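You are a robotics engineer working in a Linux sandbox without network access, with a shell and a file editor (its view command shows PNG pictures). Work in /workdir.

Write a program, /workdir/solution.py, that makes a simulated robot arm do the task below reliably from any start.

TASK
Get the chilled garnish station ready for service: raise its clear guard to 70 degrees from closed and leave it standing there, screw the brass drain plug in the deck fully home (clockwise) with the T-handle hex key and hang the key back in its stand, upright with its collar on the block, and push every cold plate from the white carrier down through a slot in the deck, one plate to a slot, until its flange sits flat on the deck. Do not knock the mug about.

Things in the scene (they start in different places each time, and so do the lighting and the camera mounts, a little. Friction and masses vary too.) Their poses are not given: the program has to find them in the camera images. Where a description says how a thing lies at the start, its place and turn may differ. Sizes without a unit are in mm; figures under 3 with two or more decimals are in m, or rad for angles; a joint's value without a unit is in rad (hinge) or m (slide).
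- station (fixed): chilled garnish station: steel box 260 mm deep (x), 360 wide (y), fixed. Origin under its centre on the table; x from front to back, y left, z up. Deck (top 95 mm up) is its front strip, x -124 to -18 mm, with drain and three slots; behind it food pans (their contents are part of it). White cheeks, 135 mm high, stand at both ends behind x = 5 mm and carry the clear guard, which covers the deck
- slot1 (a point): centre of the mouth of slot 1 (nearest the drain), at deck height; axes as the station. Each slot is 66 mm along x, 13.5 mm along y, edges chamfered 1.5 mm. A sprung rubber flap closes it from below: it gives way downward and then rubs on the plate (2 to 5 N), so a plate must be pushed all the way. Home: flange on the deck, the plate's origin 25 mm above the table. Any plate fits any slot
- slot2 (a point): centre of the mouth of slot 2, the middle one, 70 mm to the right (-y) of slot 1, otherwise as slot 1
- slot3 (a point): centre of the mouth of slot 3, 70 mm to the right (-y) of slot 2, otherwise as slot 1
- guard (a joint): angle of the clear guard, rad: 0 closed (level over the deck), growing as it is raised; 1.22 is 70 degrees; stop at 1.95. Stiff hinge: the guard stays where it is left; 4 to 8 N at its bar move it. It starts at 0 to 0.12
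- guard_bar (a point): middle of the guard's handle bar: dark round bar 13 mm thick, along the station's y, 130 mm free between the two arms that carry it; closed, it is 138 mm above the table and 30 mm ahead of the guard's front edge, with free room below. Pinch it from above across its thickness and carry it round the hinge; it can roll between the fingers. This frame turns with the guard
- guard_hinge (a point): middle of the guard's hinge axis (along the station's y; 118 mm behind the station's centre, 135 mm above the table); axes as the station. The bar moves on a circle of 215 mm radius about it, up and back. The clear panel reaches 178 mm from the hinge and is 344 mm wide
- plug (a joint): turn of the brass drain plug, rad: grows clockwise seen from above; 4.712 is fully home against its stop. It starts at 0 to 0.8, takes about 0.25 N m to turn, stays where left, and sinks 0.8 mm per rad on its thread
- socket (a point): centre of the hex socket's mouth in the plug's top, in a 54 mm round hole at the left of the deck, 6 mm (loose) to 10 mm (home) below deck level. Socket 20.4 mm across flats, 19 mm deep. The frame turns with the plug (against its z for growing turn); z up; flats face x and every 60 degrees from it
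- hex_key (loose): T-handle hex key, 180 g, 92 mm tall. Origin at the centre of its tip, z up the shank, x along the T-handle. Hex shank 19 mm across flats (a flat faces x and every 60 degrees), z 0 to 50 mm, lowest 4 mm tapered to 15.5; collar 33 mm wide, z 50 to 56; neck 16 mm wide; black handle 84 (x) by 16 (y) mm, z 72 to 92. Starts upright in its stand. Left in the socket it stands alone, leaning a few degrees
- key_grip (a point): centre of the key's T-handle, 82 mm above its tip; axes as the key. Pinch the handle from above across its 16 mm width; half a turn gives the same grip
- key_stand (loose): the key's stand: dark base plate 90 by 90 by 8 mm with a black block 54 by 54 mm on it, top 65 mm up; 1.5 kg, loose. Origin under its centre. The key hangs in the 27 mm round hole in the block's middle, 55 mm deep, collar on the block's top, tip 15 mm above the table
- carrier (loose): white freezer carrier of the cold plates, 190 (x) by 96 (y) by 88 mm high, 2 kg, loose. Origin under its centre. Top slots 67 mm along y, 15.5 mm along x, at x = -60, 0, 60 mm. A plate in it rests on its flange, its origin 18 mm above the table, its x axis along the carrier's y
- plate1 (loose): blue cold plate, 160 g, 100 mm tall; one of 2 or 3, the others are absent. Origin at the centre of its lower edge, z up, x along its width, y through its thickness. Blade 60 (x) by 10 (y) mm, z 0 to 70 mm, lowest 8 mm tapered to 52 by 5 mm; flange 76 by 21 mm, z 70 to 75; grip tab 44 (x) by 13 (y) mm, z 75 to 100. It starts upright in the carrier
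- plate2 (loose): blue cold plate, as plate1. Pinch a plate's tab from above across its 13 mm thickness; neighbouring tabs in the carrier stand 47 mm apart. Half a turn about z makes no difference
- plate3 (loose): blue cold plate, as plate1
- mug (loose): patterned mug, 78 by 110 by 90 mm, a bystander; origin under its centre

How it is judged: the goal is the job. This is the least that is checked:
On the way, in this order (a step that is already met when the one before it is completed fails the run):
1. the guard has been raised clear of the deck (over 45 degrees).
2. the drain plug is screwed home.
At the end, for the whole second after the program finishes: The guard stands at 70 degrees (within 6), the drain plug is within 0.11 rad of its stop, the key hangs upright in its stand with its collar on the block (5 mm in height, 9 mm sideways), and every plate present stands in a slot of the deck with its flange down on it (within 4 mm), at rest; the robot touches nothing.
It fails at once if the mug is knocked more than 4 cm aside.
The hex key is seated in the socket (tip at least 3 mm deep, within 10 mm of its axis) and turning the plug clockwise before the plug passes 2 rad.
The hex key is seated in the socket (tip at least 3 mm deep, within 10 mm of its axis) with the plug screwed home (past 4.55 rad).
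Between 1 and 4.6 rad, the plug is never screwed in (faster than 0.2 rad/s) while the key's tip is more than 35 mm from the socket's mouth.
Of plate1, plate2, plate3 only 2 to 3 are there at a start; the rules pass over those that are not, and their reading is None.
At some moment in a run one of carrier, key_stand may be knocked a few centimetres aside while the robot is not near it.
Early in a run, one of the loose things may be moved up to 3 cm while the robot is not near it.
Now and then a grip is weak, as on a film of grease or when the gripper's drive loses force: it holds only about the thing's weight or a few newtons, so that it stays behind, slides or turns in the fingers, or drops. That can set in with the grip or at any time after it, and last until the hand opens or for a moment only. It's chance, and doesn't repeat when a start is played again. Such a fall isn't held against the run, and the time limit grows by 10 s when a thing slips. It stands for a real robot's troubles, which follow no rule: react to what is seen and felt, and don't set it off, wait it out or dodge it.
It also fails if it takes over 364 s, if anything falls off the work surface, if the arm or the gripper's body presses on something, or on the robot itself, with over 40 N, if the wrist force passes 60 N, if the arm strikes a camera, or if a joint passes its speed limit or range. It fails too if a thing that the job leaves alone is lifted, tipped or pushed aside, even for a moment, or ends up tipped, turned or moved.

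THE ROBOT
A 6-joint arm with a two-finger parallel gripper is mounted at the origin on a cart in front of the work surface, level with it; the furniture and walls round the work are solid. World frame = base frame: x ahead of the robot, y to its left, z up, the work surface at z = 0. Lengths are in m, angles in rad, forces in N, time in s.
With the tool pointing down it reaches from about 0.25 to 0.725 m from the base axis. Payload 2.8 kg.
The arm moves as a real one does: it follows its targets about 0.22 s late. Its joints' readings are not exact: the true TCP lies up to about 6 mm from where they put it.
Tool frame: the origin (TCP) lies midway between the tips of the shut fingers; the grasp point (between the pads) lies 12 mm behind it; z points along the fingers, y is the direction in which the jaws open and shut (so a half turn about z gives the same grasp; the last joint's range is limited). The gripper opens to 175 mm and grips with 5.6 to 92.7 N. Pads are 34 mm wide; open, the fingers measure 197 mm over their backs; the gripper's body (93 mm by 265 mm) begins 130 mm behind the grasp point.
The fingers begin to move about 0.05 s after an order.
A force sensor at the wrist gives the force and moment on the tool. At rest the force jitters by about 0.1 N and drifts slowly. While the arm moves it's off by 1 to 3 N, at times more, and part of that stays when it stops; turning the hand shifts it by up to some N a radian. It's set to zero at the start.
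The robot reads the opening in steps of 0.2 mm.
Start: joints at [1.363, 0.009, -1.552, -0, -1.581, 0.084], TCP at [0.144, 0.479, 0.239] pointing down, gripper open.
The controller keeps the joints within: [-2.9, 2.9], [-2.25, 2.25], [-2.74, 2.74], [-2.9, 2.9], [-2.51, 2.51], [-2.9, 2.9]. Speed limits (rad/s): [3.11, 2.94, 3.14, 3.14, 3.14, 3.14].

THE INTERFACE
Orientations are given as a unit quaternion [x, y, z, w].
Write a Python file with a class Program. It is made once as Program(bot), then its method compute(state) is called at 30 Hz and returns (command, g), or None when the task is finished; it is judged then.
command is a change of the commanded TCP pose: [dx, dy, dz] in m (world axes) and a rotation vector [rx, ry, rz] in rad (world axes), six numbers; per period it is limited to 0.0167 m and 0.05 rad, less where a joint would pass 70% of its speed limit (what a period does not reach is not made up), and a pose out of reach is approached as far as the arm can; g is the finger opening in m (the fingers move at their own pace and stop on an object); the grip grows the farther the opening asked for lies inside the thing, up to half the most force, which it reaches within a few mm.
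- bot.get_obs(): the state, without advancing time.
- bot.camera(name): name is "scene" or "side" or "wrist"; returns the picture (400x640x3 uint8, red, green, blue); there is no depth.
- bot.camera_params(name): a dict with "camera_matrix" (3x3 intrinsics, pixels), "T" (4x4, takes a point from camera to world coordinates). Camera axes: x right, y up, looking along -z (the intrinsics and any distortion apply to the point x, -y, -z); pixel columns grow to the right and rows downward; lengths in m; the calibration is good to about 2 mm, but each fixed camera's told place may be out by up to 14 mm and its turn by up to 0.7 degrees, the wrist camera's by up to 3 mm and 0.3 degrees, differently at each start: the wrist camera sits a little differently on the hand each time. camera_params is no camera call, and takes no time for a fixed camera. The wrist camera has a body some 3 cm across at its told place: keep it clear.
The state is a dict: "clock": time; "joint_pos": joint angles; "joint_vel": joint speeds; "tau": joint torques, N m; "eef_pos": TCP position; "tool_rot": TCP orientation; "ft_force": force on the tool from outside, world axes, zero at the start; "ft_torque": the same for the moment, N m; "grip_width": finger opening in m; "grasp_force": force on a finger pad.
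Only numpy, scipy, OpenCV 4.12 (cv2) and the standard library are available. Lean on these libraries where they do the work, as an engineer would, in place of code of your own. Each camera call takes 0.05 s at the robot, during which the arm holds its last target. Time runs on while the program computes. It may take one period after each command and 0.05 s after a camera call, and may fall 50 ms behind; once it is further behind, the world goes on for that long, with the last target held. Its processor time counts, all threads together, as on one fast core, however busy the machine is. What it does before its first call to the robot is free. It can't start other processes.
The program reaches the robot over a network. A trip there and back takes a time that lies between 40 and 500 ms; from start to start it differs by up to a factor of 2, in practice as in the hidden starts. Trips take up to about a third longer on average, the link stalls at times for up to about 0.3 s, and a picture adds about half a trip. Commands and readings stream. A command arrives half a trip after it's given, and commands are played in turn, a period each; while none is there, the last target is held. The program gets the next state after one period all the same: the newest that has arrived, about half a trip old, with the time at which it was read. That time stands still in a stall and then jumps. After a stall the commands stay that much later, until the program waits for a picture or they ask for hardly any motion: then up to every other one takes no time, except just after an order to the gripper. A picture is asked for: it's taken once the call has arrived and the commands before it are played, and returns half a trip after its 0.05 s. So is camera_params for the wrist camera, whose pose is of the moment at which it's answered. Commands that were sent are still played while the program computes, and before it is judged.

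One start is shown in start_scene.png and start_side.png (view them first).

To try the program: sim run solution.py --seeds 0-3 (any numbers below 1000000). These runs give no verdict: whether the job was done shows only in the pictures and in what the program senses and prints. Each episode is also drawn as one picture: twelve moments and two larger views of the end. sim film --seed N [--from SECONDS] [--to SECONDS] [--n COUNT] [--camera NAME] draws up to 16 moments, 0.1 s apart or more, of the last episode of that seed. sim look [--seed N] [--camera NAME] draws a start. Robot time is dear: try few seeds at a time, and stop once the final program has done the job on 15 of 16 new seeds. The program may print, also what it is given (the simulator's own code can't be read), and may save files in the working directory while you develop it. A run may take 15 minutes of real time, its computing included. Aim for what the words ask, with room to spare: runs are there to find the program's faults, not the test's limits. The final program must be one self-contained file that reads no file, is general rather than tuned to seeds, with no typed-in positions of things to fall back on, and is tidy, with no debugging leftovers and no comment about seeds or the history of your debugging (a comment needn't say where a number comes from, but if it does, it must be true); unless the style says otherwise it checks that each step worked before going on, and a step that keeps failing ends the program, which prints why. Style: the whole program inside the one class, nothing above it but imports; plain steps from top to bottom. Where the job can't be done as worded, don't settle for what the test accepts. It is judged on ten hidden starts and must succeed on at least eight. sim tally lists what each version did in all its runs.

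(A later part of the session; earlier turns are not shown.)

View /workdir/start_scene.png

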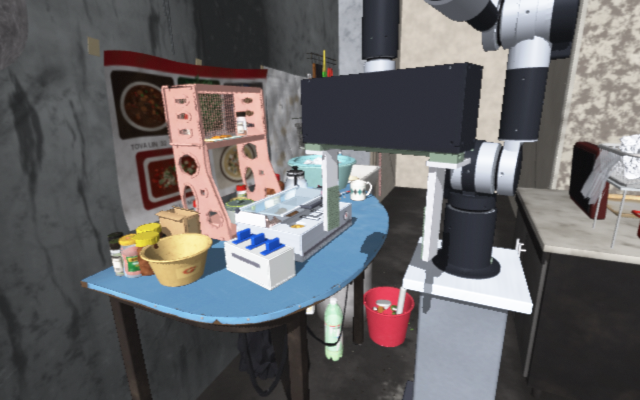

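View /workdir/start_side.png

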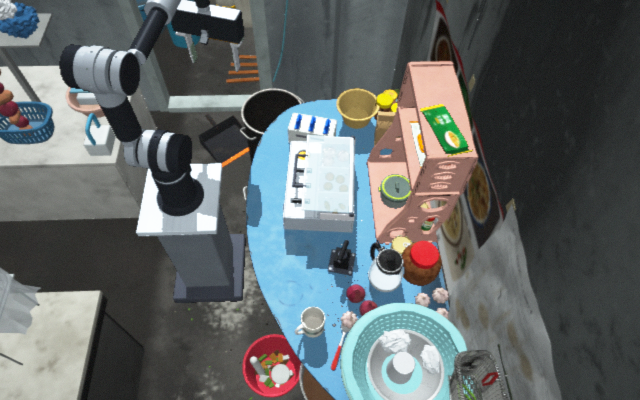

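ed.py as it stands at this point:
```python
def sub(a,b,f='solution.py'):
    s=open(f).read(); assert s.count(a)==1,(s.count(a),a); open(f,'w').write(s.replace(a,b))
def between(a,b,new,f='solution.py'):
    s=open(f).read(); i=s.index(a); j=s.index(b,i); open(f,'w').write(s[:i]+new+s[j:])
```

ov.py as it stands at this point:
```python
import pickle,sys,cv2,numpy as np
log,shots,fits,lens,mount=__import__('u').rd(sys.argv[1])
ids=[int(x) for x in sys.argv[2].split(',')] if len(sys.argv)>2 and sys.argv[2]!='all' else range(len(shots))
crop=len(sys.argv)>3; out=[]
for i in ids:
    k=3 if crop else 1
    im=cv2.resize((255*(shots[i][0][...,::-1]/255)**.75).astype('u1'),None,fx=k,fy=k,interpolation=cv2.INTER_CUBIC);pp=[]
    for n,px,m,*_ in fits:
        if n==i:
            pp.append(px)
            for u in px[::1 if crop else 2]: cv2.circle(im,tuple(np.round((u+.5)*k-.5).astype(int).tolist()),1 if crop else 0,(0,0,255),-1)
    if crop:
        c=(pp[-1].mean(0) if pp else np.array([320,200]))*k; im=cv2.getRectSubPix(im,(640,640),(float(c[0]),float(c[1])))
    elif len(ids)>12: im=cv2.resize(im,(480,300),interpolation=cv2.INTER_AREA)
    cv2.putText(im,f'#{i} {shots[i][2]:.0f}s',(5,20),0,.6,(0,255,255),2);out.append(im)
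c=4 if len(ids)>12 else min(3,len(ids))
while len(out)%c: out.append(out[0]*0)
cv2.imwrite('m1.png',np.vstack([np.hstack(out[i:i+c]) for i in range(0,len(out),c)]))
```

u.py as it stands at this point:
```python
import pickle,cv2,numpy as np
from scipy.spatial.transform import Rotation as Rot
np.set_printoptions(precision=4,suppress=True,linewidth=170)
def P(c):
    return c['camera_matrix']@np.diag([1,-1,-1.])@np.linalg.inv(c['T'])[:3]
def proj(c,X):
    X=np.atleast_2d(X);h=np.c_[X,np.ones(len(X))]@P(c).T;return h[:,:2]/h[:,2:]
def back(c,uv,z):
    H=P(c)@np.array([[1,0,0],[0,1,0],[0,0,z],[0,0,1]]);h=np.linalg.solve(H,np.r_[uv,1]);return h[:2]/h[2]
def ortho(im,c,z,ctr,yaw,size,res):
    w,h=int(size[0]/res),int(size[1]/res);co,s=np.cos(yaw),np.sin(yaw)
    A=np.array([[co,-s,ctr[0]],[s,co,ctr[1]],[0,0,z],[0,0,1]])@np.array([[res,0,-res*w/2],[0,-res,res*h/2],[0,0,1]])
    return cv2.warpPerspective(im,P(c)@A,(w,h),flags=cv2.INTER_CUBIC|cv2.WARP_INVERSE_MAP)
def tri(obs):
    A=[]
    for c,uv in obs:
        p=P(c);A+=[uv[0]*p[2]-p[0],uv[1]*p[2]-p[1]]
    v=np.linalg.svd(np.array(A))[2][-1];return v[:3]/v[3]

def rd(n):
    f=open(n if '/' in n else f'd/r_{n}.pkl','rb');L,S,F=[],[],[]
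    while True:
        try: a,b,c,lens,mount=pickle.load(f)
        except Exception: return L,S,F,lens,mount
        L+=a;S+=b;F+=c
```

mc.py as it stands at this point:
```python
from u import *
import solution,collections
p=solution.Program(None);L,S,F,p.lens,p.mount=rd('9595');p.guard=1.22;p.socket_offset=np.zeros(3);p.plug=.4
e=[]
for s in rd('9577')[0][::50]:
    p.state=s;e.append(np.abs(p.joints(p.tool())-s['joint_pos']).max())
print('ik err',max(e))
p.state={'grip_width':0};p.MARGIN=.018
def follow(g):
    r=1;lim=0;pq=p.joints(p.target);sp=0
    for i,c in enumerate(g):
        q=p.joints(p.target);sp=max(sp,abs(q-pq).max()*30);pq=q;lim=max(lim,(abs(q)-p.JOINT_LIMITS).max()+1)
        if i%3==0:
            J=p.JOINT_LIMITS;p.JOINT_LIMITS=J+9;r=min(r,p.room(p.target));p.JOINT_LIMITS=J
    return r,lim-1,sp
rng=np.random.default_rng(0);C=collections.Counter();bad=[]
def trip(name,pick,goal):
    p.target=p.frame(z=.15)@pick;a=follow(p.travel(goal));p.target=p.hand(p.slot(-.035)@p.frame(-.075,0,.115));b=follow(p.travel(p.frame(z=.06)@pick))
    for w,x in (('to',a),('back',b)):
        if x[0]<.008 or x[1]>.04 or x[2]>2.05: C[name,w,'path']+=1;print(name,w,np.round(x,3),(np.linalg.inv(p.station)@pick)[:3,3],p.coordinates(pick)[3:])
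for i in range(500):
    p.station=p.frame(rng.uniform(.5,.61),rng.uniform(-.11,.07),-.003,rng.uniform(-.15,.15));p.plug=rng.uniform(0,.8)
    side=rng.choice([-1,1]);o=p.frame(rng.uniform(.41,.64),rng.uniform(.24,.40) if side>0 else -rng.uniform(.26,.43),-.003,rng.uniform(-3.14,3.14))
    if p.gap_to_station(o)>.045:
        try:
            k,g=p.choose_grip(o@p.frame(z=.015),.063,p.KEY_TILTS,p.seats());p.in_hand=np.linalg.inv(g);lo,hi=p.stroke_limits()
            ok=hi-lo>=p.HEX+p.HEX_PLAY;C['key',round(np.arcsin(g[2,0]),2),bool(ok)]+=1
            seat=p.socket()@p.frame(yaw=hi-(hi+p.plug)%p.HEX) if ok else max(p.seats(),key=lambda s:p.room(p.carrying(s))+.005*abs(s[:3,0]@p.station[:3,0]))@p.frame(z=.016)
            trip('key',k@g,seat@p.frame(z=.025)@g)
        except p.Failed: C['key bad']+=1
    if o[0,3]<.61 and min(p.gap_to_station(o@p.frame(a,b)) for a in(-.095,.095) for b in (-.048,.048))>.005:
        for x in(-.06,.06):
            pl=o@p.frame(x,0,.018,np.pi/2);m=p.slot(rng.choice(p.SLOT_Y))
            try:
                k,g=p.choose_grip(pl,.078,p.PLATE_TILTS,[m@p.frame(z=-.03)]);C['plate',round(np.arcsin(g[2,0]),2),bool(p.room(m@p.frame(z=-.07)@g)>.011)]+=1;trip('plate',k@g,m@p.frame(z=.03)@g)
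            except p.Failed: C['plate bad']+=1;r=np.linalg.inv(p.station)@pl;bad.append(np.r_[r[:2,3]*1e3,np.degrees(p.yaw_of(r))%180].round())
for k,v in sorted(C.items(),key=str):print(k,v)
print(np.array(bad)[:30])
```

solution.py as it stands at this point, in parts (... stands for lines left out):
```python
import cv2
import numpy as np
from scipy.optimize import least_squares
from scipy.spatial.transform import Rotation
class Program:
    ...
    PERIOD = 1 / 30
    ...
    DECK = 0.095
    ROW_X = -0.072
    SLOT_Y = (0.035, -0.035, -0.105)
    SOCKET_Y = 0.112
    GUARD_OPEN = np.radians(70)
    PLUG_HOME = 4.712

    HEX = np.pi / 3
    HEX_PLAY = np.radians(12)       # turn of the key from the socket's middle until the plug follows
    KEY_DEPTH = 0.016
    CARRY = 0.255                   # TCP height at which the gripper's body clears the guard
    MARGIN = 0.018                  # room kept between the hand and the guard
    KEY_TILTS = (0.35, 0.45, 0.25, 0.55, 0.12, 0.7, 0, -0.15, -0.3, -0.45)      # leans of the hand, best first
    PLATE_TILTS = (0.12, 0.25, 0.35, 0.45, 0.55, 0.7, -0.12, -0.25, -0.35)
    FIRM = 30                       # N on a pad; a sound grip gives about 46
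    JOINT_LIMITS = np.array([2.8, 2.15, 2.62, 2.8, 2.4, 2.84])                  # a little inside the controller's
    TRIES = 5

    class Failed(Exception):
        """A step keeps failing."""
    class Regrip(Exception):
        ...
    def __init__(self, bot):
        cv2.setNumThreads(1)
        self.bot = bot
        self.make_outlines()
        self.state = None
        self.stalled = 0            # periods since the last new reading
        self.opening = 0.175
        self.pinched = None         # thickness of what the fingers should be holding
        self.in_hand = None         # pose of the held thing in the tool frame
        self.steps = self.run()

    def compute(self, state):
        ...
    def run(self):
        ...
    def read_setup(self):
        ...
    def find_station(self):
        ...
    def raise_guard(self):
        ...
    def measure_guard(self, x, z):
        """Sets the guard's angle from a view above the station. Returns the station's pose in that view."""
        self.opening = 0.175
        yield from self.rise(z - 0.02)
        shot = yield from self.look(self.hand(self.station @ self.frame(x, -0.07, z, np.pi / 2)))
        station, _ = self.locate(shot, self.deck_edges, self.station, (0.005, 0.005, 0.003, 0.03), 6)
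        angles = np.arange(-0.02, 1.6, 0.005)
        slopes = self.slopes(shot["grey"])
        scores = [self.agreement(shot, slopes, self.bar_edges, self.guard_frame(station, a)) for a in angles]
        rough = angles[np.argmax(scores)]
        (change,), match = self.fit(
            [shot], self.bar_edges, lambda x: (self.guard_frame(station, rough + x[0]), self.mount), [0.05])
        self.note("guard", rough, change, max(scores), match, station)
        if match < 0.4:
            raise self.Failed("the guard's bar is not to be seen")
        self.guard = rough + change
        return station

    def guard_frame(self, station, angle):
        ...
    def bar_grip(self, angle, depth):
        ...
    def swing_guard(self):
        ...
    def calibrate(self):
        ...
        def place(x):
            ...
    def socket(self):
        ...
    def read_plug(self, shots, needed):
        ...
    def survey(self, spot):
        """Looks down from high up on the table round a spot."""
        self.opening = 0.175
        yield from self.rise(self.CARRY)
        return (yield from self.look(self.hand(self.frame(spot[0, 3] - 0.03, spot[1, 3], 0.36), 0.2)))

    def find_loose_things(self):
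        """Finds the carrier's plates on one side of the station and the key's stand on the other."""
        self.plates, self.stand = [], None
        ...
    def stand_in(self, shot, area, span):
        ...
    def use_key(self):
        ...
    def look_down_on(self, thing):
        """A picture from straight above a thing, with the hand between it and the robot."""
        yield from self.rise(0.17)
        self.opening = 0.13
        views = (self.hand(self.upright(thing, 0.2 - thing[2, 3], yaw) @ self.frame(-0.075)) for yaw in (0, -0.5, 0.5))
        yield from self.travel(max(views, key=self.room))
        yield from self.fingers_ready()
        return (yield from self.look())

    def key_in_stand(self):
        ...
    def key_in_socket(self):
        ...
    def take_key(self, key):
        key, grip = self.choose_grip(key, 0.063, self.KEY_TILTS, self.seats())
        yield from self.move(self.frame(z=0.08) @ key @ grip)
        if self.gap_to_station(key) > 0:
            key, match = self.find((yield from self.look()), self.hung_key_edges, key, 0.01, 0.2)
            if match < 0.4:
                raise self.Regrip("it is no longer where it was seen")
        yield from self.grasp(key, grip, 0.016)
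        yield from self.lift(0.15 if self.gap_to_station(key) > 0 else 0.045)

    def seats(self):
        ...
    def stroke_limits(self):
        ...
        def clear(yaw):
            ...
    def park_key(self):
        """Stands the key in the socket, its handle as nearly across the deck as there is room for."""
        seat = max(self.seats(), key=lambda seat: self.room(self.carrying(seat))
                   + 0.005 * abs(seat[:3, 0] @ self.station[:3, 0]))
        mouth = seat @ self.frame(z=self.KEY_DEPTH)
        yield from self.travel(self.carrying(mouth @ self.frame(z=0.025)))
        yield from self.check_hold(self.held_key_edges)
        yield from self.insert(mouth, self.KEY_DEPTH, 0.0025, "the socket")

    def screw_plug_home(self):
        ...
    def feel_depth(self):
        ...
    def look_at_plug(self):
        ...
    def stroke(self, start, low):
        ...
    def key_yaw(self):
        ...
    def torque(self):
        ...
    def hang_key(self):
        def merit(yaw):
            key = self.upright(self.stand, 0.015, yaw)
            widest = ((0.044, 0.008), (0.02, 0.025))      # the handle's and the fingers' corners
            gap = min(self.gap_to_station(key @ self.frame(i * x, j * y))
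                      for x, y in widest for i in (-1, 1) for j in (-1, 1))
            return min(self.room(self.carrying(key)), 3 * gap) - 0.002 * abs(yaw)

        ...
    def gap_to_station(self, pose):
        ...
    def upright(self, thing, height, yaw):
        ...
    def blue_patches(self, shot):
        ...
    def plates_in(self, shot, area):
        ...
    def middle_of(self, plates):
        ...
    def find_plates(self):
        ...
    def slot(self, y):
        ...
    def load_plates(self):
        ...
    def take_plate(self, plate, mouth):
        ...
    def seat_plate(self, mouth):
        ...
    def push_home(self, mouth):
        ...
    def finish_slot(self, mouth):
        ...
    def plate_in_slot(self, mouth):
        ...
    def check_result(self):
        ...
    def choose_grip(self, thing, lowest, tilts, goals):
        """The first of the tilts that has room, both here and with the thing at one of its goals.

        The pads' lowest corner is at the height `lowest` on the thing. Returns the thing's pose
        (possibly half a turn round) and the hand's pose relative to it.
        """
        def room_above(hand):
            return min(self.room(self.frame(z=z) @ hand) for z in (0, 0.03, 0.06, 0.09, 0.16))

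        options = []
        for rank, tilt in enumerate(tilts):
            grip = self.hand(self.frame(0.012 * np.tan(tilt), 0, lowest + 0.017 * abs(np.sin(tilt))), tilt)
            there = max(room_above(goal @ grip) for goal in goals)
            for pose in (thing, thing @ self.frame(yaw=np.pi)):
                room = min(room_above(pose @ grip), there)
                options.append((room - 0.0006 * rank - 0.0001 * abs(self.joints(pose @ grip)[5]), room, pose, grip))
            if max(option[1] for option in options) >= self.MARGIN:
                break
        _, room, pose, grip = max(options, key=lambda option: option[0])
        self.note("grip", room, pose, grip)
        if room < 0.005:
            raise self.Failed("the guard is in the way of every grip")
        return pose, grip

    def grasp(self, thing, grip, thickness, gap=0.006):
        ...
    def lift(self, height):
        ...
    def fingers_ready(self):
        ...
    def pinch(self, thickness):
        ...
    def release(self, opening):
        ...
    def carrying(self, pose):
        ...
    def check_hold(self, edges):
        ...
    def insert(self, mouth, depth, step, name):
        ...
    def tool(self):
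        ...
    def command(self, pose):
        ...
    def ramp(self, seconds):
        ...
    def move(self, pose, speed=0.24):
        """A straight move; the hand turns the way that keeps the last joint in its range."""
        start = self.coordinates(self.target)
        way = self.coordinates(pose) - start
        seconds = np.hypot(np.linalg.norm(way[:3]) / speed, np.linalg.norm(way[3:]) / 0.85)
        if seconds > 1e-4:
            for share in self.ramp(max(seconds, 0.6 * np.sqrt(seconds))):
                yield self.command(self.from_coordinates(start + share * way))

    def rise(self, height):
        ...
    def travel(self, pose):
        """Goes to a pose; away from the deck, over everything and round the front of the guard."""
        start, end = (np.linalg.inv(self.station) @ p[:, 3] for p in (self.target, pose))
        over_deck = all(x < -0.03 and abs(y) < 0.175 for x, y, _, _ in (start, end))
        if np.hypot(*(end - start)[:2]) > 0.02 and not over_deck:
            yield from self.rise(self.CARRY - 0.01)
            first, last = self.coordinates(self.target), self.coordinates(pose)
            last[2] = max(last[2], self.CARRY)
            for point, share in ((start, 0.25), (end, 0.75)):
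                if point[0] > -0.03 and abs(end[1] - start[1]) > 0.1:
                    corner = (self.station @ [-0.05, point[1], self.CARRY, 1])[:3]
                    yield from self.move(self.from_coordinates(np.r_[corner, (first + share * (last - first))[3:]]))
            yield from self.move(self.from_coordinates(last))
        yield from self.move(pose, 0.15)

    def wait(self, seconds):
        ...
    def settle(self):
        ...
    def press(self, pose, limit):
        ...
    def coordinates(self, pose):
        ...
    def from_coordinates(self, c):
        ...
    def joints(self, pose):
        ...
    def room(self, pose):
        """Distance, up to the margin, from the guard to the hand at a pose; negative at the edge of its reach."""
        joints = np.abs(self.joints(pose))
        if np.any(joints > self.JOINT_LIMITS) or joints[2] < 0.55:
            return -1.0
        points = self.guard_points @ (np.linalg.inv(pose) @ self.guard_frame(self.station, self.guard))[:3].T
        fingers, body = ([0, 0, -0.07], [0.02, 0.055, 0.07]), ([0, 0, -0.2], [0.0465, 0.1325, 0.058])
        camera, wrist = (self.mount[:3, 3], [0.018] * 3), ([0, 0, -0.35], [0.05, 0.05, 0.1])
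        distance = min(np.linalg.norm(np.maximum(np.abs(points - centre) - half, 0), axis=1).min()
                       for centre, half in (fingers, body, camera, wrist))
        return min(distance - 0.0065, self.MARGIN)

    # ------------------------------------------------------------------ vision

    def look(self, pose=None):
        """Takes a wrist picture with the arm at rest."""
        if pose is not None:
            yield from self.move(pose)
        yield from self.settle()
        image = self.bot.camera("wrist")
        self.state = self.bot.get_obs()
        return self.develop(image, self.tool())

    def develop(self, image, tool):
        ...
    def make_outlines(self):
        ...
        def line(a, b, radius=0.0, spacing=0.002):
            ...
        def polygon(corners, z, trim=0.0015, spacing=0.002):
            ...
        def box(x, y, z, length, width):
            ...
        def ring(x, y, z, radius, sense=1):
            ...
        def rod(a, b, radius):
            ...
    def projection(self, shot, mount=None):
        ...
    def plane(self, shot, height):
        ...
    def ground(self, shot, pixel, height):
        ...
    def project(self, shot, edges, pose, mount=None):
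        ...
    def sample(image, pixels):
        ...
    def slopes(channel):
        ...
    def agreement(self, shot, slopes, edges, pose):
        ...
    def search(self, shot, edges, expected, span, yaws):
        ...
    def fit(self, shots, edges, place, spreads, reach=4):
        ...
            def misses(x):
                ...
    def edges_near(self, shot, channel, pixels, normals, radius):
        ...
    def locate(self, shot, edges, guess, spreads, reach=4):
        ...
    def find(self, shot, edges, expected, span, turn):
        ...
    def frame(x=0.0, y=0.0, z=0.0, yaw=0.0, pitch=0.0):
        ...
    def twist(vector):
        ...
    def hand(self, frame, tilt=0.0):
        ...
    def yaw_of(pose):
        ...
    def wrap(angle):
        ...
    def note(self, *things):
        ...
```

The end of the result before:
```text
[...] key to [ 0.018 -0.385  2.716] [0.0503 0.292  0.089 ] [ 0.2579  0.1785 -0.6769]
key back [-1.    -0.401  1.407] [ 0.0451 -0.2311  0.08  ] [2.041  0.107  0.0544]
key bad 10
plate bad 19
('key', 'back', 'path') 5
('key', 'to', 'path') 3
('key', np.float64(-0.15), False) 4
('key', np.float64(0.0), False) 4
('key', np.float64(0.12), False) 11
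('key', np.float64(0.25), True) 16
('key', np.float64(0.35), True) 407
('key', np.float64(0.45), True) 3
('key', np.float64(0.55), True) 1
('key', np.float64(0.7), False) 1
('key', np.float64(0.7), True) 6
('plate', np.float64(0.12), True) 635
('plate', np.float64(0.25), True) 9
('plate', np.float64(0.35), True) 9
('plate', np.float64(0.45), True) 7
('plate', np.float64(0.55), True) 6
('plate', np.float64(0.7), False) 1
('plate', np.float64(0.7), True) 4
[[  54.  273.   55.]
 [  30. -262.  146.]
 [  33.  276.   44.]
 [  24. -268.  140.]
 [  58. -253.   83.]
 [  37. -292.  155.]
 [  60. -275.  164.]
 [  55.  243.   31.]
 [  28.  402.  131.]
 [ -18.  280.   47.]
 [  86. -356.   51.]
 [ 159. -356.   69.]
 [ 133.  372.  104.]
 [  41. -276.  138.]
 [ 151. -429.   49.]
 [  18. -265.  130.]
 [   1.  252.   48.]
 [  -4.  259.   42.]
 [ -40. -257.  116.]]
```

```bash
cd /workdir; python3 - <<'E'
from ed import *
sub("joints[2] < 0.55","joints[2] < 0.25")
sub("(0, 0.03, 0.06, 0.09, 0.16))","(0, 0.03, 0.06, 0.09, 0.15))")
sub("CARRY = 0.255 ","CARRY = 0.245 ")
sub("self.rise(self.CARRY - 0.01)","self.rise(self.CARRY - 0.015)")
sub("last[2] = max(last[2], self.CARRY)","last[2] = max(last[2], self.CARRY - 0.005)")
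sub('''        if seconds > 1e-4:
            for share in self.ramp(max(seconds, 0.6 * np.sqrt(seconds))):''','''        if seconds > 1e-4:
            joints = [self.joints(self.from_coordinates(start + share * way)) for share in np.linspace(0, 1, 7)]
            busiest = 6 * np.abs(np.diff(joints, axis=0)).max()
            for share in self.ramp(max(seconds, 0.6 * np.sqrt(seconds), busiest / 1.1)):''')
sub("0.55, 0.7, -0.12, -0.25, -0.35)","0.55, 0.7, 0, -0.12, -0.25, -0.35)")
sub("if p.gap_to_station(o)>.045:","if p.gap_to_station(o)>.045 and np.hypot(*o[:2,3])<.73:",'mc.py')
sub("if o[0,3]<.61 and","if o[0,3]<.59 and np.hypot(*o[:2,3])<.68 and",'mc.py')
E
python3 mc.py | tail -70
```

```text
ik err 0.0003707660559797987
key back [-1.    -0.272  1.475] [0.0704 0.2454 0.0838] [-1.7263 -0.3458  0.0542]
key back [-1.    -0.289  1.426] [ 0.0445 -0.2296  0.0822] [2.041  0.2229 0.1133]
key back [-1.    -0.347  0.997] [ 0.115  -0.2535  0.0805] [-0.3431  0.0505  0.1413]
key back [-1.    -0.023  1.332] [0.0299 0.3064 0.0822] [-2.1494 -0.2093  0.1367]
key back [ 0.007 -0.088  1.439] [ 0.0486 -0.2358  0.0822] [2.2712 0.1911 0.1611]
key back [-1.    -0.327  1.462] [ 0.1196 -0.3228  0.0838] [ 1.4399  0.347  -0.0457]
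key back [ 0.005 -0.571  1.62 ] [0.144  0.2632 0.089 ] [-0.2884 -0.1991 -0.6711]
key bad 7
plate bad 4
('key', 'back', 'path') 7
('key', np.float64(-0.15), False) 5
('key', np.float64(0.0), False) 2
('key', np.float64(0.12), False) 6
('key', np.float64(0.25), True) 13
('key', np.float64(0.35), True) 400
('key', np.float64(0.45), True) 8
('key', np.float64(0.55), True) 4
('key', np.float64(0.7), False) 5
('key', np.float64(0.7), True) 4
('plate', np.float64(-0.12), False) 2
('plate', np.float64(-0.25), False) 6
('plate', np.float64(0.0), True) 2
('plate', np.float64(0.12), True) 552
('plate', np.float64(0.25), True) 3
('plate', np.float64(0.35), True) 1
('plate', np.float64(0.45), True) 4
('plate', np.float64(0.7), True) 4
[[   1. -247.  135.]
 [ -19.  259.   57.]
 [   5. -269.  139.]
 [ -24. -252.  119.]]
```

```bash
cd /workdir; python3 - <<'E'
from ed import *
sub("yield from self.move(self.frame(z=0.08) @ key @ grip)","yield from self.travel(self.frame(z=0.08) @ key @ grip)")
sub("self.opening = 0.13\n","self.opening = 0.085\n")
sub('''        self.opening = 0.175
        yield from self.rise(self.CARRY)
        return (yield from self.look(self.hand(self.frame(spot[0, 3] - 0.03, spot[1, 3], 0.36), 0.2)))
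''','''        yield from self.rise(self.CARRY)
        yield from self.move(self.hand(self.frame(spot[0, 3] - 0.03, spot[1, 3], 0.36), 0.2))
        self.opening = 0.175
        yield from self.fingers_ready()
        return (yield from self.look())
''')
sub('''        def room_above(hand):
            return min(self.room(self.frame(z=z) @ hand) for z in (0, 0.03, 0.06, 0.09, 0.15))

''','')
sub("max(room_above(goal","max(self.room_above(goal")
sub("min(room_above(pose","min(self.room_above(pose")
sub("min(self.room(self.carrying(key)), 3 * gap)","min(self.room_above(self.carrying(key)), 3 * gap)")
sub("key=lambda seat: self.room(self.carrying(seat))","key=lambda seat: self.room_above(self.carrying(seat))")
sub('''        return min(distance - 0.0065, self.MARGIN)
''','''        return min(distance - 0.0065, self.MARGIN)

    def room_above(self, pose):
        """The least room on the way straight down to a hand pose."""
        return min(self.room(self.frame(z=z) @ pose) for z in (0, 0.03, 0.06, 0.09, 0.12, 0.15))
''')
sub('''        self.state = self.bot.get_obs()
''','''        self.state = self.bot.get_obs()
        if np.abs(self.tool() - self.target)[:3, 3].max() > 0.004:      # part of a move was out of reach
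            self.target = self.tool()
''')
open('faults.py','w').write('''

Dev = Program
PLAN = {
 '9621': [('raise_guard/swing_guard',1,95,.031,15),('screw_plug_home/stroke',2,35,.028,15),('seat_plate/insert/move',2,20,.028,15)],
 '9594': [('screw_plug_home/insert/move',3,1,.028,15),('seat_plate/insert/move',1,1,.028,15),('take_plate/lift/move',2,30,.028,15)],
 '9632': [('take_key/lift/move',1,34,.0163,2),('hang_key/insert/move',1,1,.028,15),('seat_plate/check_hold/look/settle/wait',1,1,.0133,2)],
}
class Program(Dev):
    def compute(s, st):
        r=super().compute(st)
        if not hasattr(s,'plan'): s.plan=PLAN.get(s.f.name[4:8],[]); s.cnt={}; s.prev=''; s.run_=0; s.left=0
        t=s.tag()
        if t!=s.prev: s.cnt[t]=s.cnt.get(t,0)+1; s.run_=0
        s.prev=t; s.run_+=1
        for k,n,at,g,d in s.plan:
            if t.endswith(k) and s.cnt[t]==n and s.run_==at: s.left,s.gg=d,g; print('%.1f INJECT'%st['clock'],k)
        if r is not None and s.left: s.left-=1; return r[0],max(r[1],s.gg)
        return r
''')
E
cat solution.py devtail.py faults.py > devf.py; time sim run devf.py --seeds 1,2,4,8 > o2.txt; grep -v -E "inserted|find 24|calibr" o2.txt
```

```text
seed 1: stopped at 215.47 s: the force at the wrist passed 60 N (215.47 s, 2.26 s of it while the program computed)
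  peaks (forces smoothed over 0.04 s; joint_speed as a share of its limit): {'wrist_N': 60.74, 'joint_speed': 0.53}
  printed:
    log d/r_9594.pkl trip 0.279
    4.5 #0 station 0.668 0.786 [513.0 -106.1 -0.2 yaw 8.3 tilt 0.0]
    6.8 #1 guard 0.115 0.003 0.605 0.688 [513.7 -105.5 -2.4 yaw 8.1 tilt 0.0]
    20.2 #2 guard 1.235 -0.001 0.668 0.775 [513.4 -107.0 -3.0 yaw 8.0 tilt 0.0]
    35.5 #5 find 84 0.759 0.857 [427.7 -2.1 85.9 yaw -20.0 tilt 0.0]
    35.5 #5 find 84 0.847 1.000 [427.8 -1.7 85.9 yaw -20.2 tilt 0.0]
    35.5 #5 find 84 0.705 0.893 [427.9 -1.4 85.9 yaw -21.0 tilt 0.0]
    35.5 #5 plug 1.000 [-0.1 0.0 0.0 yaw -5.3 tilt 0.0]
    35.5 #5 plug is 0.492
    40.2 #6 find 90 0.636 0.756 [628.9 203.4 15.2 yaw 70.3 tilt 0.0]
    40.2 #6 find 90 0.779 0.767 [573.7 223.4 15.2 yaw 70.2 tilt 0.0]
    42.6 #7 find 90 0.816 1.000 [685.7 183.8 15.2 yaw 70.3 tilt 0.0]
    42.6 #7 find 90 0.806 1.000 [629.6 203.3 15.2 yaw 70.3 tilt 0.0]
    42.6 #7 find 90 0.824 1.000 [574.2 223.4 15.2 yaw 70.3 tilt 0.0]
    46.8 #8 stand 0.752 0.798 [504.6 -404.9 -2.8 yaw 31.6 tilt 0.0]
    49.1 #9 stand 0.640 0.846 [505.5 -405.6 -2.8 yaw 32.0 tilt 0.0]
    49.1 #9 find 122 0.700 0.836 [504.8 -403.6 12.2 yaw 7.6 tilt 0.0]
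    49.1 #9 grip 0.018 [504.8 -403.6 12.2 yaw 7.6 tilt 0.0] [4.4 0.0 68.8 yaw 0.0 tilt 20.1]
    52.1 #10 find 122 0.770 0.811 [505.0 -403.7 12.2 yaw 7.6 tilt 0.0]
    56.6 #10 limits -0.900 0.810
    60.2 #11 hold 1.000 [0.3 -0.5 -0.2 yaw -0.1 tilt 0.0]
    67.3 #11 stroke 0.556 -0.780 -3.874 -0.779 0.181 0.181
    71.5 #12 hold 1.000 [0.4 -0.5 -0.0 yaw -0.1 tilt 0.0]
    70.9 INJECT screw_plug_home/insert/move
    Key: it slipped from the fingers
    74.7 #13 find 90 0.861 0.978 [428.4 -1.9 65.9 yaw 39.7 tilt 0.0]
    74.7 #13 grip 0.018 [427.8 -1.5 65.9 yaw 39.7 tilt 0.5] [4.4 0.0 68.8 yaw 0.0 tilt 20.1]
    79.5 #13 limits -0.900 0.810
    81.0 #14 hold 1.000 [0.2 -0.5 0.8 yaw -0.1 tilt 0.0]
    88.1 #14 stroke 0.477 -0.780 -2.827 -0.779 0.187 0.187
    92.2 #15 hold 1.000 [0.2 -0.5 0.8 yaw -0.1 tilt 0.0]
    99.1 #15 stroke 0.477 -0.780 -1.780 -0.779 0.183 0.183
    103.2 #16 hold 1.000 [0.2 -0.5 0.8 yaw -0.1 tilt 0.0]
    112.3 #16 stroke 0.477 -0.857 -0.733 -0.819 0.181 0.383
    116.1 #17 find 84 0.887 1.000 [427.6 -2.1 82.4 yaw 97.7 tilt 0.0]
    116.1 #17 plug 1.000 [-0.7 0.4 0.0 yaw -0.3 tilt 0.0]
    116.1 #17 plug is 4.717
    119.0 #18 stand 0.741 0.805 [503.8 -402.4 -2.8 yaw 31.7 tilt 0.0]
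    121.8 #19 hold 1.000 [0.1 -0.5 0.8 yaw -0.0 tilt 0.0]
    129.4 #19 hung [1.4 -1.0 -50.6 yaw -0.0 tilt 0.2]
    133.2 #20 stand 0.652 0.827 [504.7 -403.8 -2.8 yaw 31.8 tilt 0.0]
    133.2 #20 find 122 0.713 0.852 [504.7 -403.2 12.2 yaw 8.2 tilt 0.0]
    133.2 #20 grip 0.018 [685.7 183.8 15.2 yaw 70.3 tilt 0.0] [1.4 0.0 80.0 yaw 0.0 tilt 6.9]
    139.4 #21 find 90 0.836 1.000 [687.3 183.2 15.2 yaw 70.3 tilt 0.0]
    147.9 #22 hold 0.964 [-0.2 -1.0 -1.6 yaw -0.0 tilt 0.0]
    147.4 INJECT seat_plate/insert/move
    Plate: it slipped from the fingers
    151.4 #23 in slot 0.303 0.333 [-10.1 -13.5 -8.9 yaw 2.7 tilt 0.0]
    155.1 #24 find 90 0.813 1.000 [629.6 203.3 15.2 yaw 70.3 tilt 0.0]
    155.1 #24 find 90 0.843 1.000 [574.2 223.4 15.2 yaw 70.3 tilt 0.0]
    155.1 #24 grip 0.018 [629.6 203.3 15.2 yaw 70.3 tilt 0.0] [1.4 0.0 80.0 yaw 0.0 tilt 6.9]
    158.9 #25 find 90 0.827 1.000 [630.8 202.9 15.2 yaw 70.1 tilt 0.0]
    163.1 INJECT take_plate/lift/move
    Plate: it slipped from the fingers
    167.5 #26 find 90 0.801 1.000 [630.0 204.8 15.2 yaw 70.3 tilt 0.0]
    167.5 #26 find 90 0.820 1.000 [574.1 223.4 15.2 yaw 70.3 tilt 0.0]
    167.5 #26 grip 0.018 [630.0 204.8 15.2 yaw 70.3 tilt 0.0] [1.4 0.0 80.0 yaw 0.0 tilt 6.9]
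    171.2 #27 find 90 0.821 1.000 [631.3 204.3 15.2 yaw 70.2 tilt 0.0]
    179.6 #28 hold 0.714 [-0.1 -0.7 -1.9 yaw 0.0 tilt 0.0]
    181.2 #28 blocked [0. 0. 0.]
    189.3 #28 seated True [-0.1 -0.1 -68.6 yaw 0.0 tilt 0.1]
    192.9 #29 in slot 0.827 1.000 [2.4 -1.8 -66.6 yaw -0.2 tilt 0.0]
    192.9 #29 grip 0.018 [441.2 -79.4 25.6 yaw 7.8 tilt 0.0] [1.4 0.0 82.0 yaw 0.0 tilt 6.9]
    197.8 #29 seated True [2.3 -1.0 -66.4 yaw -0.0 tilt 0.2]
    201.3 #30 in slot 0.825 1.000 [2.0 -1.8 -69.1 yaw -0.2 tilt 0.0]
    201.3 #30 grip 0.018 [574.1 223.4 15.2 yaw 70.3 tilt 0.0] [1.4 0.0 80.0 yaw 0.0 tilt 6.9]
    206.1 #31 find 90 0.837 1.000 [575.1 223.0 15.2 yaw 70.3 tilt 0.0]
    214.6 #32 hold 0.679 [1.0 -1.0 1.4 yaw 0.1 tilt 0.0]
seed 2: ran (182.47 s, 1.73 s of it while the program computed)
  peaks (forces smoothed over 0.04 s; joint_speed as a share of its limit): {'wrist_N': 32.61, 'joint_speed': 0.5}
  printed:
    log d/r_9632.pkl trip 0.192
    4.1 #0 station 0.732 0.826 [553.5 -71.7 -1.8 yaw -6.7 tilt 0.0]
    6.1 #1 guard 0.045 0.004 0.524 0.787 [553.1 -71.6 -3.0 yaw -6.8 tilt 0.0]
    18.9 #2 guard 1.215 -0.003 0.607 0.775 [553.0 -72.3 -2.8 yaw -6.9 tilt 0.0]
    32.9 #5 find 84 0.885 1.000 [493.2 51.3 85.7 yaw -37.6 tilt 0.0]
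    32.9 #5 find 84 0.881 1.000 [493.5 51.1 85.7 yaw -36.2 tilt 0.0]
    32.9 #5 find 84 0.906 0.881 [493.1 51.2 85.7 yaw -37.0 tilt 0.0]
    32.9 #5 plug 1.000 [0.2 -0.5 0.0 yaw -7.7 tilt 0.0]
    32.9 #5 plug is 0.535
    36.9 #6 find 90 0.861 1.000 [485.8 256.8 15.1 yaw -68.4 tilt 0.0]
    36.9 #6 find 90 0.872 1.000 [430.9 233.9 15.1 yaw -68.4 tilt 0.0]
    36.9 #6 find 90 0.828 0.767 [375.3 211.8 15.1 yaw -68.4 tilt 0.0]
    41.0 #7 stand 0.787 0.868 [484.0 -374.2 -2.9 yaw -30.0 tilt 0.0]
    43.0 #8 stand 0.753 0.835 [484.0 -373.6 -2.9 yaw -30.0 tilt 0.0]
    43.0 #8 find 122 0.827 0.844 [484.3 -373.3 12.1 yaw 5.6 tilt 0.0]
    43.0 #8 grip 0.018 [484.3 -373.3 12.1 yaw 5.6 tilt 0.0] [4.4 0.0 68.8 yaw 0.0 tilt 20.1]
    45.8 #9 find 122 0.855 0.910 [484.5 -372.5 12.1 yaw 5.6 tilt 0.0]
    49.8 INJECT take_key/lift/move
    50.0 #9 limits -0.900 0.780
    53.5 #10 hold 1.000 [-0.1 0.4 -9.0 yaw -0.0 tilt 0.0]
    62.3 #10 stroke 0.512 -0.780 -3.874 -0.777 0.213 0.213
    66.1 #11 hold 1.000 [-0.1 0.4 -2.0 yaw -0.0 tilt 0.0]
    72.5 #11 stroke 0.477 -0.780 -2.827 -0.779 0.228 0.228
    76.2 #12 hold 1.000 [-0.0 0.5 -2.1 yaw -0.0 tilt 0.0]
    82.7 #12 stroke 0.477 -0.780 -1.780 -0.779 0.242 0.242
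    86.4 #13 hold 1.000 [-0.0 0.5 -2.2 yaw -0.0 tilt 0.0]
    94.3 #13 stroke 0.477 -0.817 -0.733 -0.788 0.238 0.369
    97.5 #14 find 84 0.900 1.000 [493.5 51.3 82.3 yaw 83.0 tilt 0.0]
    97.5 #14 plug 1.000 [-0.6 -0.7 0.0 yaw -0.1 tilt 0.0]
    97.5 #14 plug is 4.713
    100.2 #15 stand 0.535 0.768 [456.9 -339.8 -2.9 yaw -30.0 tilt 0.0]
    102.4 #16 hold 1.000 [-0.1 0.3 -1.4 yaw -0.0 tilt 0.0]
    102.0 INJECT hang_key/insert/move
    Key: it slipped from the fingers
    105.5 #17 stand 0.678 0.790 [457.1 -340.7 -2.9 yaw -30.0 tilt 0.0]
    105.5 #17 find 122 0.819 0.869 [456.9 -341.7 12.1 yaw -6.6 tilt 0.0]
    105.5 #17 grip 0.018 [485.8 256.8 15.1 yaw 111.6 tilt 0.0] [1.4 0.0 80.0 yaw 0.0 tilt 6.9]
    111.1 #18 find 90 0.874 1.000 [485.1 258.0 15.1 yaw 111.8 tilt 0.0]
    118.1 INJECT seat_plate/check_hold/look/settle/wait
    119.4 #19 hold 0.964 [-0.4 0.1 -10.9 yaw -0.0 tilt 0.0]
    127.1 #19 seated True [0.6 -0.0 -71.8 yaw -0.0 tilt 0.1]
    129.9 #20 in slot 0.882 1.000 [-0.3 -1.9 -70.3 yaw -0.1 tilt 0.0]
    129.9 #20 grip 0.018 [430.9 233.9 15.1 yaw 111.6 tilt 0.0] [1.4 0.0 80.0 yaw 0.0 tilt 6.9]
    134.6 #21 find 90 0.873 1.000 [430.1 234.8 15.1 yaw 111.7 tilt 0.0]
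    142.8 #22 hold 0.964 [-0.3 0.0 -1.9 yaw -0.0 tilt 0.0]
    150.6 #22 seated True [0.7 0.3 -69.7 yaw -0.0 tilt 0.1]
    153.4 #23 in slot 0.883 1.000 [-0.2 -1.0 -71.1 yaw -0.1 tilt 0.0]
    153.4 #23 grip 0.018 [375.3 211.8 15.1 yaw 111.6 tilt 0.0] [1.4 0.0 80.0 yaw 0.0 tilt 6.9]
    158.1 #24 find 90 0.875 1.000 [374.5 212.2 15.1 yaw 111.6 tilt 0.0]
    166.3 #25 hold 0.964 [-0.6 0.2 -6.0 yaw -0.0 tilt 0.0]
    173.9 #25 seated True [0.5 -0.0 -72.0 yaw -0.0 tilt 0.1]
    176.8 #26 in slot 0.882 1.000 [-0.5 -1.3 -69.4 yaw -0.1 tilt 0.0]
    181.0 #27 guard 1.205 -0.002 0.651 0.800 [552.3 -68.6 1.9 yaw -7.1 tilt 0.0]
    The station is ready.
    cpu 10.1
seed 4: ran (46.38 s, 1.31 s of it while the program computed)
  peaks (forces smoothed over 0.04 s; joint_speed as a share of its limit): {'wrist_N': 20.47, 'joint_speed': 0.43}
  printed:
    log d/r_9595.pkl trip 0.208
    4.3 #0 station 0.778 0.809 [606.3 -39.1 -6.2 yaw -6.8 tilt 0.0]
    6.2 #1 guard 0.115 0.003 0.642 0.769 [606.4 -38.3 -5.0 yaw -6.6 tilt 0.0]
    18.8 #2 guard 1.215 -0.001 0.717 0.769 [606.0 -39.9 -5.9 yaw -6.9 tilt 0.0]
    32.5 #5 find 84 0.870 0.929 [548.1 81.5 85.5 yaw -20.8 tilt 0.0]
    32.5 #5 find 84 0.877 1.000 [548.7 82.0 85.5 yaw -19.2 tilt 0.0]
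    32.5 #5 find 84 0.847 0.976 [548.7 82.1 85.5 yaw -19.4 tilt 0.0]
    32.5 #5 plug 1.000 [0.1 0.1 0.0 yaw 11.0 tilt 0.0]
    32.5 #5 plug is 0.209
    36.7 #6 find 90 0.841 1.000 [523.8 283.2 14.8 yaw -56.6 tilt 0.0]
    36.7 #6 find 90 0.581 0.622 [423.3 217.4 14.8 yaw -56.6 tilt 0.0]
    38.6 #7 find 90 0.834 1.000 [523.4 282.5 14.8 yaw -56.4 tilt 0.0]
    38.6 #7 find 90 0.820 1.000 [423.1 216.8 14.8 yaw -56.4 tilt 0.0]
    42.4 #8 stand 0.753 0.669 [626.6 -325.2 -3.2 yaw 6.0 tilt 0.0]
    44.6 #9 stand 0.782 0.908 [628.7 -326.7 -3.2 yaw 6.0 tilt 0.0]
    44.6 #9 find 122 0.792 0.795 [629.5 -327.3 11.8 yaw -31.9 tilt 0.0]
    44.6 #9 grip -0.006 [629.5 -327.3 11.8 yaw -31.9 tilt 0.0] [4.4 0.0 68.8 yaw 0.0 tilt 20.1]
    Stopped: the guard is in the way of every grip
    cpu 6.6
seed 8: ran (211.98 s, 1.93 s of it while the program computed)
  peaks (forces smoothed over 0.04 s; joint_speed as a share of its limit): {'wrist_N': 26.28, 'joint_speed': 0.52}
  printed:
    log d/r_9621.pkl trip 0.221
    4.4 #0 station 0.725 0.798 [570.2 -56.8 -1.6 yaw 5.2 tilt 0.0]
    6.2 #1 guard 0.060 -0.003 0.643 0.825 [570.3 -55.9 -2.4 yaw 5.2 tilt 0.0]
    12.4 INJECT raise_guard/swing_guard
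    Guard: it slipped from the fingers
    15.5 #2 guard 0.640 -0.003 0.696 0.825 [570.5 -56.8 -2.6 yaw 5.0 tilt 0.0]
    25.6 #3 guard 1.190 0.001 0.666 0.819 [570.4 -56.8 -2.4 yaw 5.0 tilt 0.0]
    39.8 #6 find 84 0.856 0.905 [487.7 51.2 85.7 yaw -12.2 tilt 0.0]
    39.8 #6 find 84 0.883 1.000 [487.7 51.6 85.7 yaw -11.4 tilt 0.0]
    39.8 #6 find 84 0.863 1.000 [487.8 51.7 85.7 yaw -11.7 tilt 0.0]
    39.8 #6 plug 1.000 [0.0 0.0 0.0 yaw 6.5 tilt 0.0]
    39.8 #6 plug is 0.287
    44.1 #7 stand 0.787 0.651 [620.7 268.5 -3.0 yaw 21.6 tilt 0.0]
    48.0 #8 find 90 0.852 1.000 [533.1 -390.7 15.0 yaw 86.5 tilt 0.0]
    48.0 #8 find 90 0.865 1.000 [472.7 -386.7 15.0 yaw 86.5 tilt 0.0]
    52.6 #9 stand 0.732 0.765 [622.5 268.1 -3.0 yaw 21.5 tilt 0.0]
    52.6 #9 find 122 0.816 0.828 [623.3 271.1 12.0 yaw -49.5 tilt 0.0]
    52.6 #9 grip 0.018 [623.3 271.1 12.0 yaw -49.5 tilt 0.0] [4.4 0.0 68.8 yaw 0.0 tilt 20.1]
    56.0 #10 find 122 0.815 0.885 [623.7 271.3 12.0 yaw -49.4 tilt 0.0]
    60.3 #10 limits -0.900 0.720
    63.6 #11 hold 1.000 [0.5 -0.4 -0.7 yaw -0.0 tilt 0.0]
    69.2 #11 stroke -0.287 -0.780 -4.921 -0.779 0.171 0.171
    73.0 #12 hold 1.000 [0.5 -0.4 -0.6 yaw -0.1 tilt 0.0]
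    77.8 INJECT screw_plug_home/stroke
    Key: it slipped from the fingers
    80.9 #13 find 90 0.930 0.989 [488.6 50.6 66.2 yaw 7.0 tilt 0.0]
    80.9 #13 grip 0.018 [487.6 51.7 66.2 yaw 7.0 tilt 1.1] [4.4 0.0 68.8 yaw 0.0 tilt 20.1]
    85.2 #13 limits -0.900 0.720
    86.7 #14 find 84 0.885 1.000 [487.3 51.4 85.2 yaw -53.0 tilt 0.0]
    86.7 #14 plug 1.000 [0.1 -0.5 0.0 yaw -1.9 tilt 0.0]
    86.7 #14 plug is 1.013
    88.2 #15 hold 1.000 [-0.0 -0.5 -0.1 yaw -0.0 tilt 0.0]
    94.5 #15 stroke 0.034 -0.780 -3.874 -0.778 0.220 0.220
    98.3 #16 hold 1.000 [-0.1 -0.5 -0.1 yaw -0.0 tilt 0.0]
    104.9 #16 stroke 0.477 -0.780 -2.827 -0.779 0.230 0.230
    108.7 #17 hold 1.000 [-0.0 -0.5 -0.1 yaw -0.0 tilt 0.0]
    115.3 #17 stroke 0.477 -0.780 -1.780 -0.779 0.234 0.234
    119.2 #18 hold 1.000 [-0.0 -0.5 -0.0 yaw -0.0 tilt 0.0]
    127.3 #18 stroke 0.477 -0.810 -0.733 -0.779 0.237 0.368
    130.8 #19 find 84 0.877 1.000 [487.3 51.6 82.2 yaw 95.3 tilt 0.0]
    130.8 #19 plug 1.000 [-0.2 0.1 0.0 yaw 0.2 tilt 0.0]
    130.8 #19 plug is 4.708
    133.5 #20 stand 0.651 0.632 [620.9 267.4 -3.0 yaw 21.5 tilt 0.0]
    136.3 #21 hold 1.000 [-0.0 -0.5 -0.1 yaw -0.0 tilt 0.0]
    143.2 #21 hung [1.4 0.8 -50.0 yaw 0.0 tilt 0.2]
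    147.1 #22 stand 0.785 0.798 [622.5 268.0 -3.0 yaw 21.6 tilt 0.0]
    147.1 #22 find 122 0.746 0.885 [621.9 267.6 12.0 yaw -18.2 tilt 0.0]
    147.1 #22 grip 0.018 [533.1 -390.7 15.0 yaw -93.5 tilt 0.0] [1.4 0.0 80.0 yaw 0.0 tilt 6.9]
    153.1 #23 find 90 0.862 1.000 [534.0 -392.1 15.0 yaw -93.7 tilt 0.0]
    161.2 #24 hold 0.964 [0.0 -0.9 -1.2 yaw -0.1 tilt 0.0]
    164.8 INJECT seat_plate/insert/move
    Plate: it slipped from the fingers
    167.8 #25 in slot 0.881 1.000 [-0.2 -1.7 -43.8 yaw -0.1 tilt 0.0]
    167.8 #25 grip 0.018 [494.4 -26.8 48.2 yaw 5.0 tilt 0.0] [1.4 0.0 82.0 yaw 0.0 tilt 6.9]
    175.2 #25 seated True [0.3 -0.0 -71.3 yaw -0.0 tilt 0.1]
    178.3 #26 in slot 0.877 1.000 [-0.1 -1.7 -70.3 yaw -0.1 tilt 0.0]
    181.8 #27 find 90 0.854 1.000 [472.6 -386.4 15.0 yaw 86.5 tilt 0.0]
    181.8 #27 grip 0.018 [472.6 -386.4 15.0 yaw -93.5 tilt 0.0] [1.4 0.0 80.0 yaw 0.0 tilt 6.9]
    185.3 #28 find 90 0.863 1.000 [473.4 -388.0 15.0 yaw -93.7 tilt 0.0]
    193.0 #29 hold 0.964 [-0.3 -0.8 -1.3 yaw -0.1 tilt 0.0]
    200.6 #29 seated True [0.3 0.0 -69.3 yaw -0.0 tilt 0.1]
    203.7 #30 in slot 0.872 1.000 [-0.7 -1.3 -70.0 yaw -0.2 tilt 0.0]
    210.5 #32 guard 1.200 -0.000 0.740 0.806 [568.0 -55.0 -3.0 yaw 4.9 tilt 0.0]
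    The station is ready.
    cpu 11.4
seed 1 drawn, picture: /workdir/pics/film_24_1.png
seed 2 drawn, picture: /workdir/pics/film_24_2.png
seed 4 drawn, picture: /workdir/pics/film_24_4.png
seed 8 drawn, picture: /workdir/pics/film_24_8.png
4 run

real	10m15.609s
user	0m0.055s
sys	0m0.021s
```

```bash
cd /workdir; python3 ov.py 9594 23,28,29 c; cp m1.png a.png; sim film --seed 1 --from 147.8 --to 149.3 --n 8 --camera wrist; cp pics/$(ls -t pics|head -1) b.png
cat > mc2.py <<'E'
from u import *
import solution,collections
p=solution.Program(None);L,S,F,p.lens,p.mount=rd('9595');p.socket_offset=np.zeros(3);p.plug=.4
rng=np.random.default_rng(0);C=collections.Counter()
def ok(name,*a):
    for g in (1.22,1.45,1.55):
        p.guard=g
        try:
            k,gr=p.choose_grip(*a)
            if p.room_above(k@gr)>.009: C[name,g]+=1;return
        except p.Failed: pass
    C[name,'bad']+=1;r=np.linalg.inv(p.station)@a[0];print(name,np.r_[r[:2,3]*1e3,np.degrees(p.yaw_of(r))%180,np.hypot(*a[0][:2,3])*1e3].round())
for i in range(600):
    p.station=p.frame(rng.uniform(.5,.61),rng.uniform(-.11,.07),-.003,rng.uniform(-.15,.15))
    side=rng.choice([-1,1]);o=p.frame(rng.uniform(.41,.65),rng.uniform(.2,.40) if side>0 else -rng.uniform(.26,.43),-.003,rng.uniform(-3.14,3.14))
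    if p.gap_to_station(o)>.05 and np.hypot(*o[:2,3])<.725: ok('key',o@p.frame(z=.015),.063,(.35,.45,.25,.55),p.seats())
    P3=[o@p.frame(x,0,.018,np.pi/2) for x in(-.06,.06)]
    if max(np.hypot(*x[:2,3]) for x in P3)<.725 and min(p.gap_to_station(o@p.frame(a,b)) for a in(-.095,.095) for b in (-.048,.048))>.01:
        for pl in P3: ok('plate',pl,.078,(.12,.25,.35,.45,.55,.7,0),[p.slot(.035)@p.frame(z=-.07)])
print(sorted(C.items(),key=str))
E
python3 mc2.py
```

View /workdir/a.png

View /workdir/b.png

```text
picture: /workdir/pics/part_2_1.png
key [150. 267.  23. 653.]
key [ 82. 249.  21. 635.]
key [  82. -282.  103.  718.]
key [ 24. 258.  48. 624.]
key [  90. -300.  158.  701.]
key [126. 235. 148. 680.]
key [ 49. 236.  37. 604.]
plate [ 96. 238.   1. 643.]
plate [  96. -230.    1.  636.]
[(('key', 'bad'), 7), (('key', 1.22), 492), (('key', 1.45), 7), (('key', 1.55), 7), (('plate', 'bad'), 2), (('plate', 1.22), 688), (('plate', 1.45), 11), (('plate', 1.55), 3)]
```

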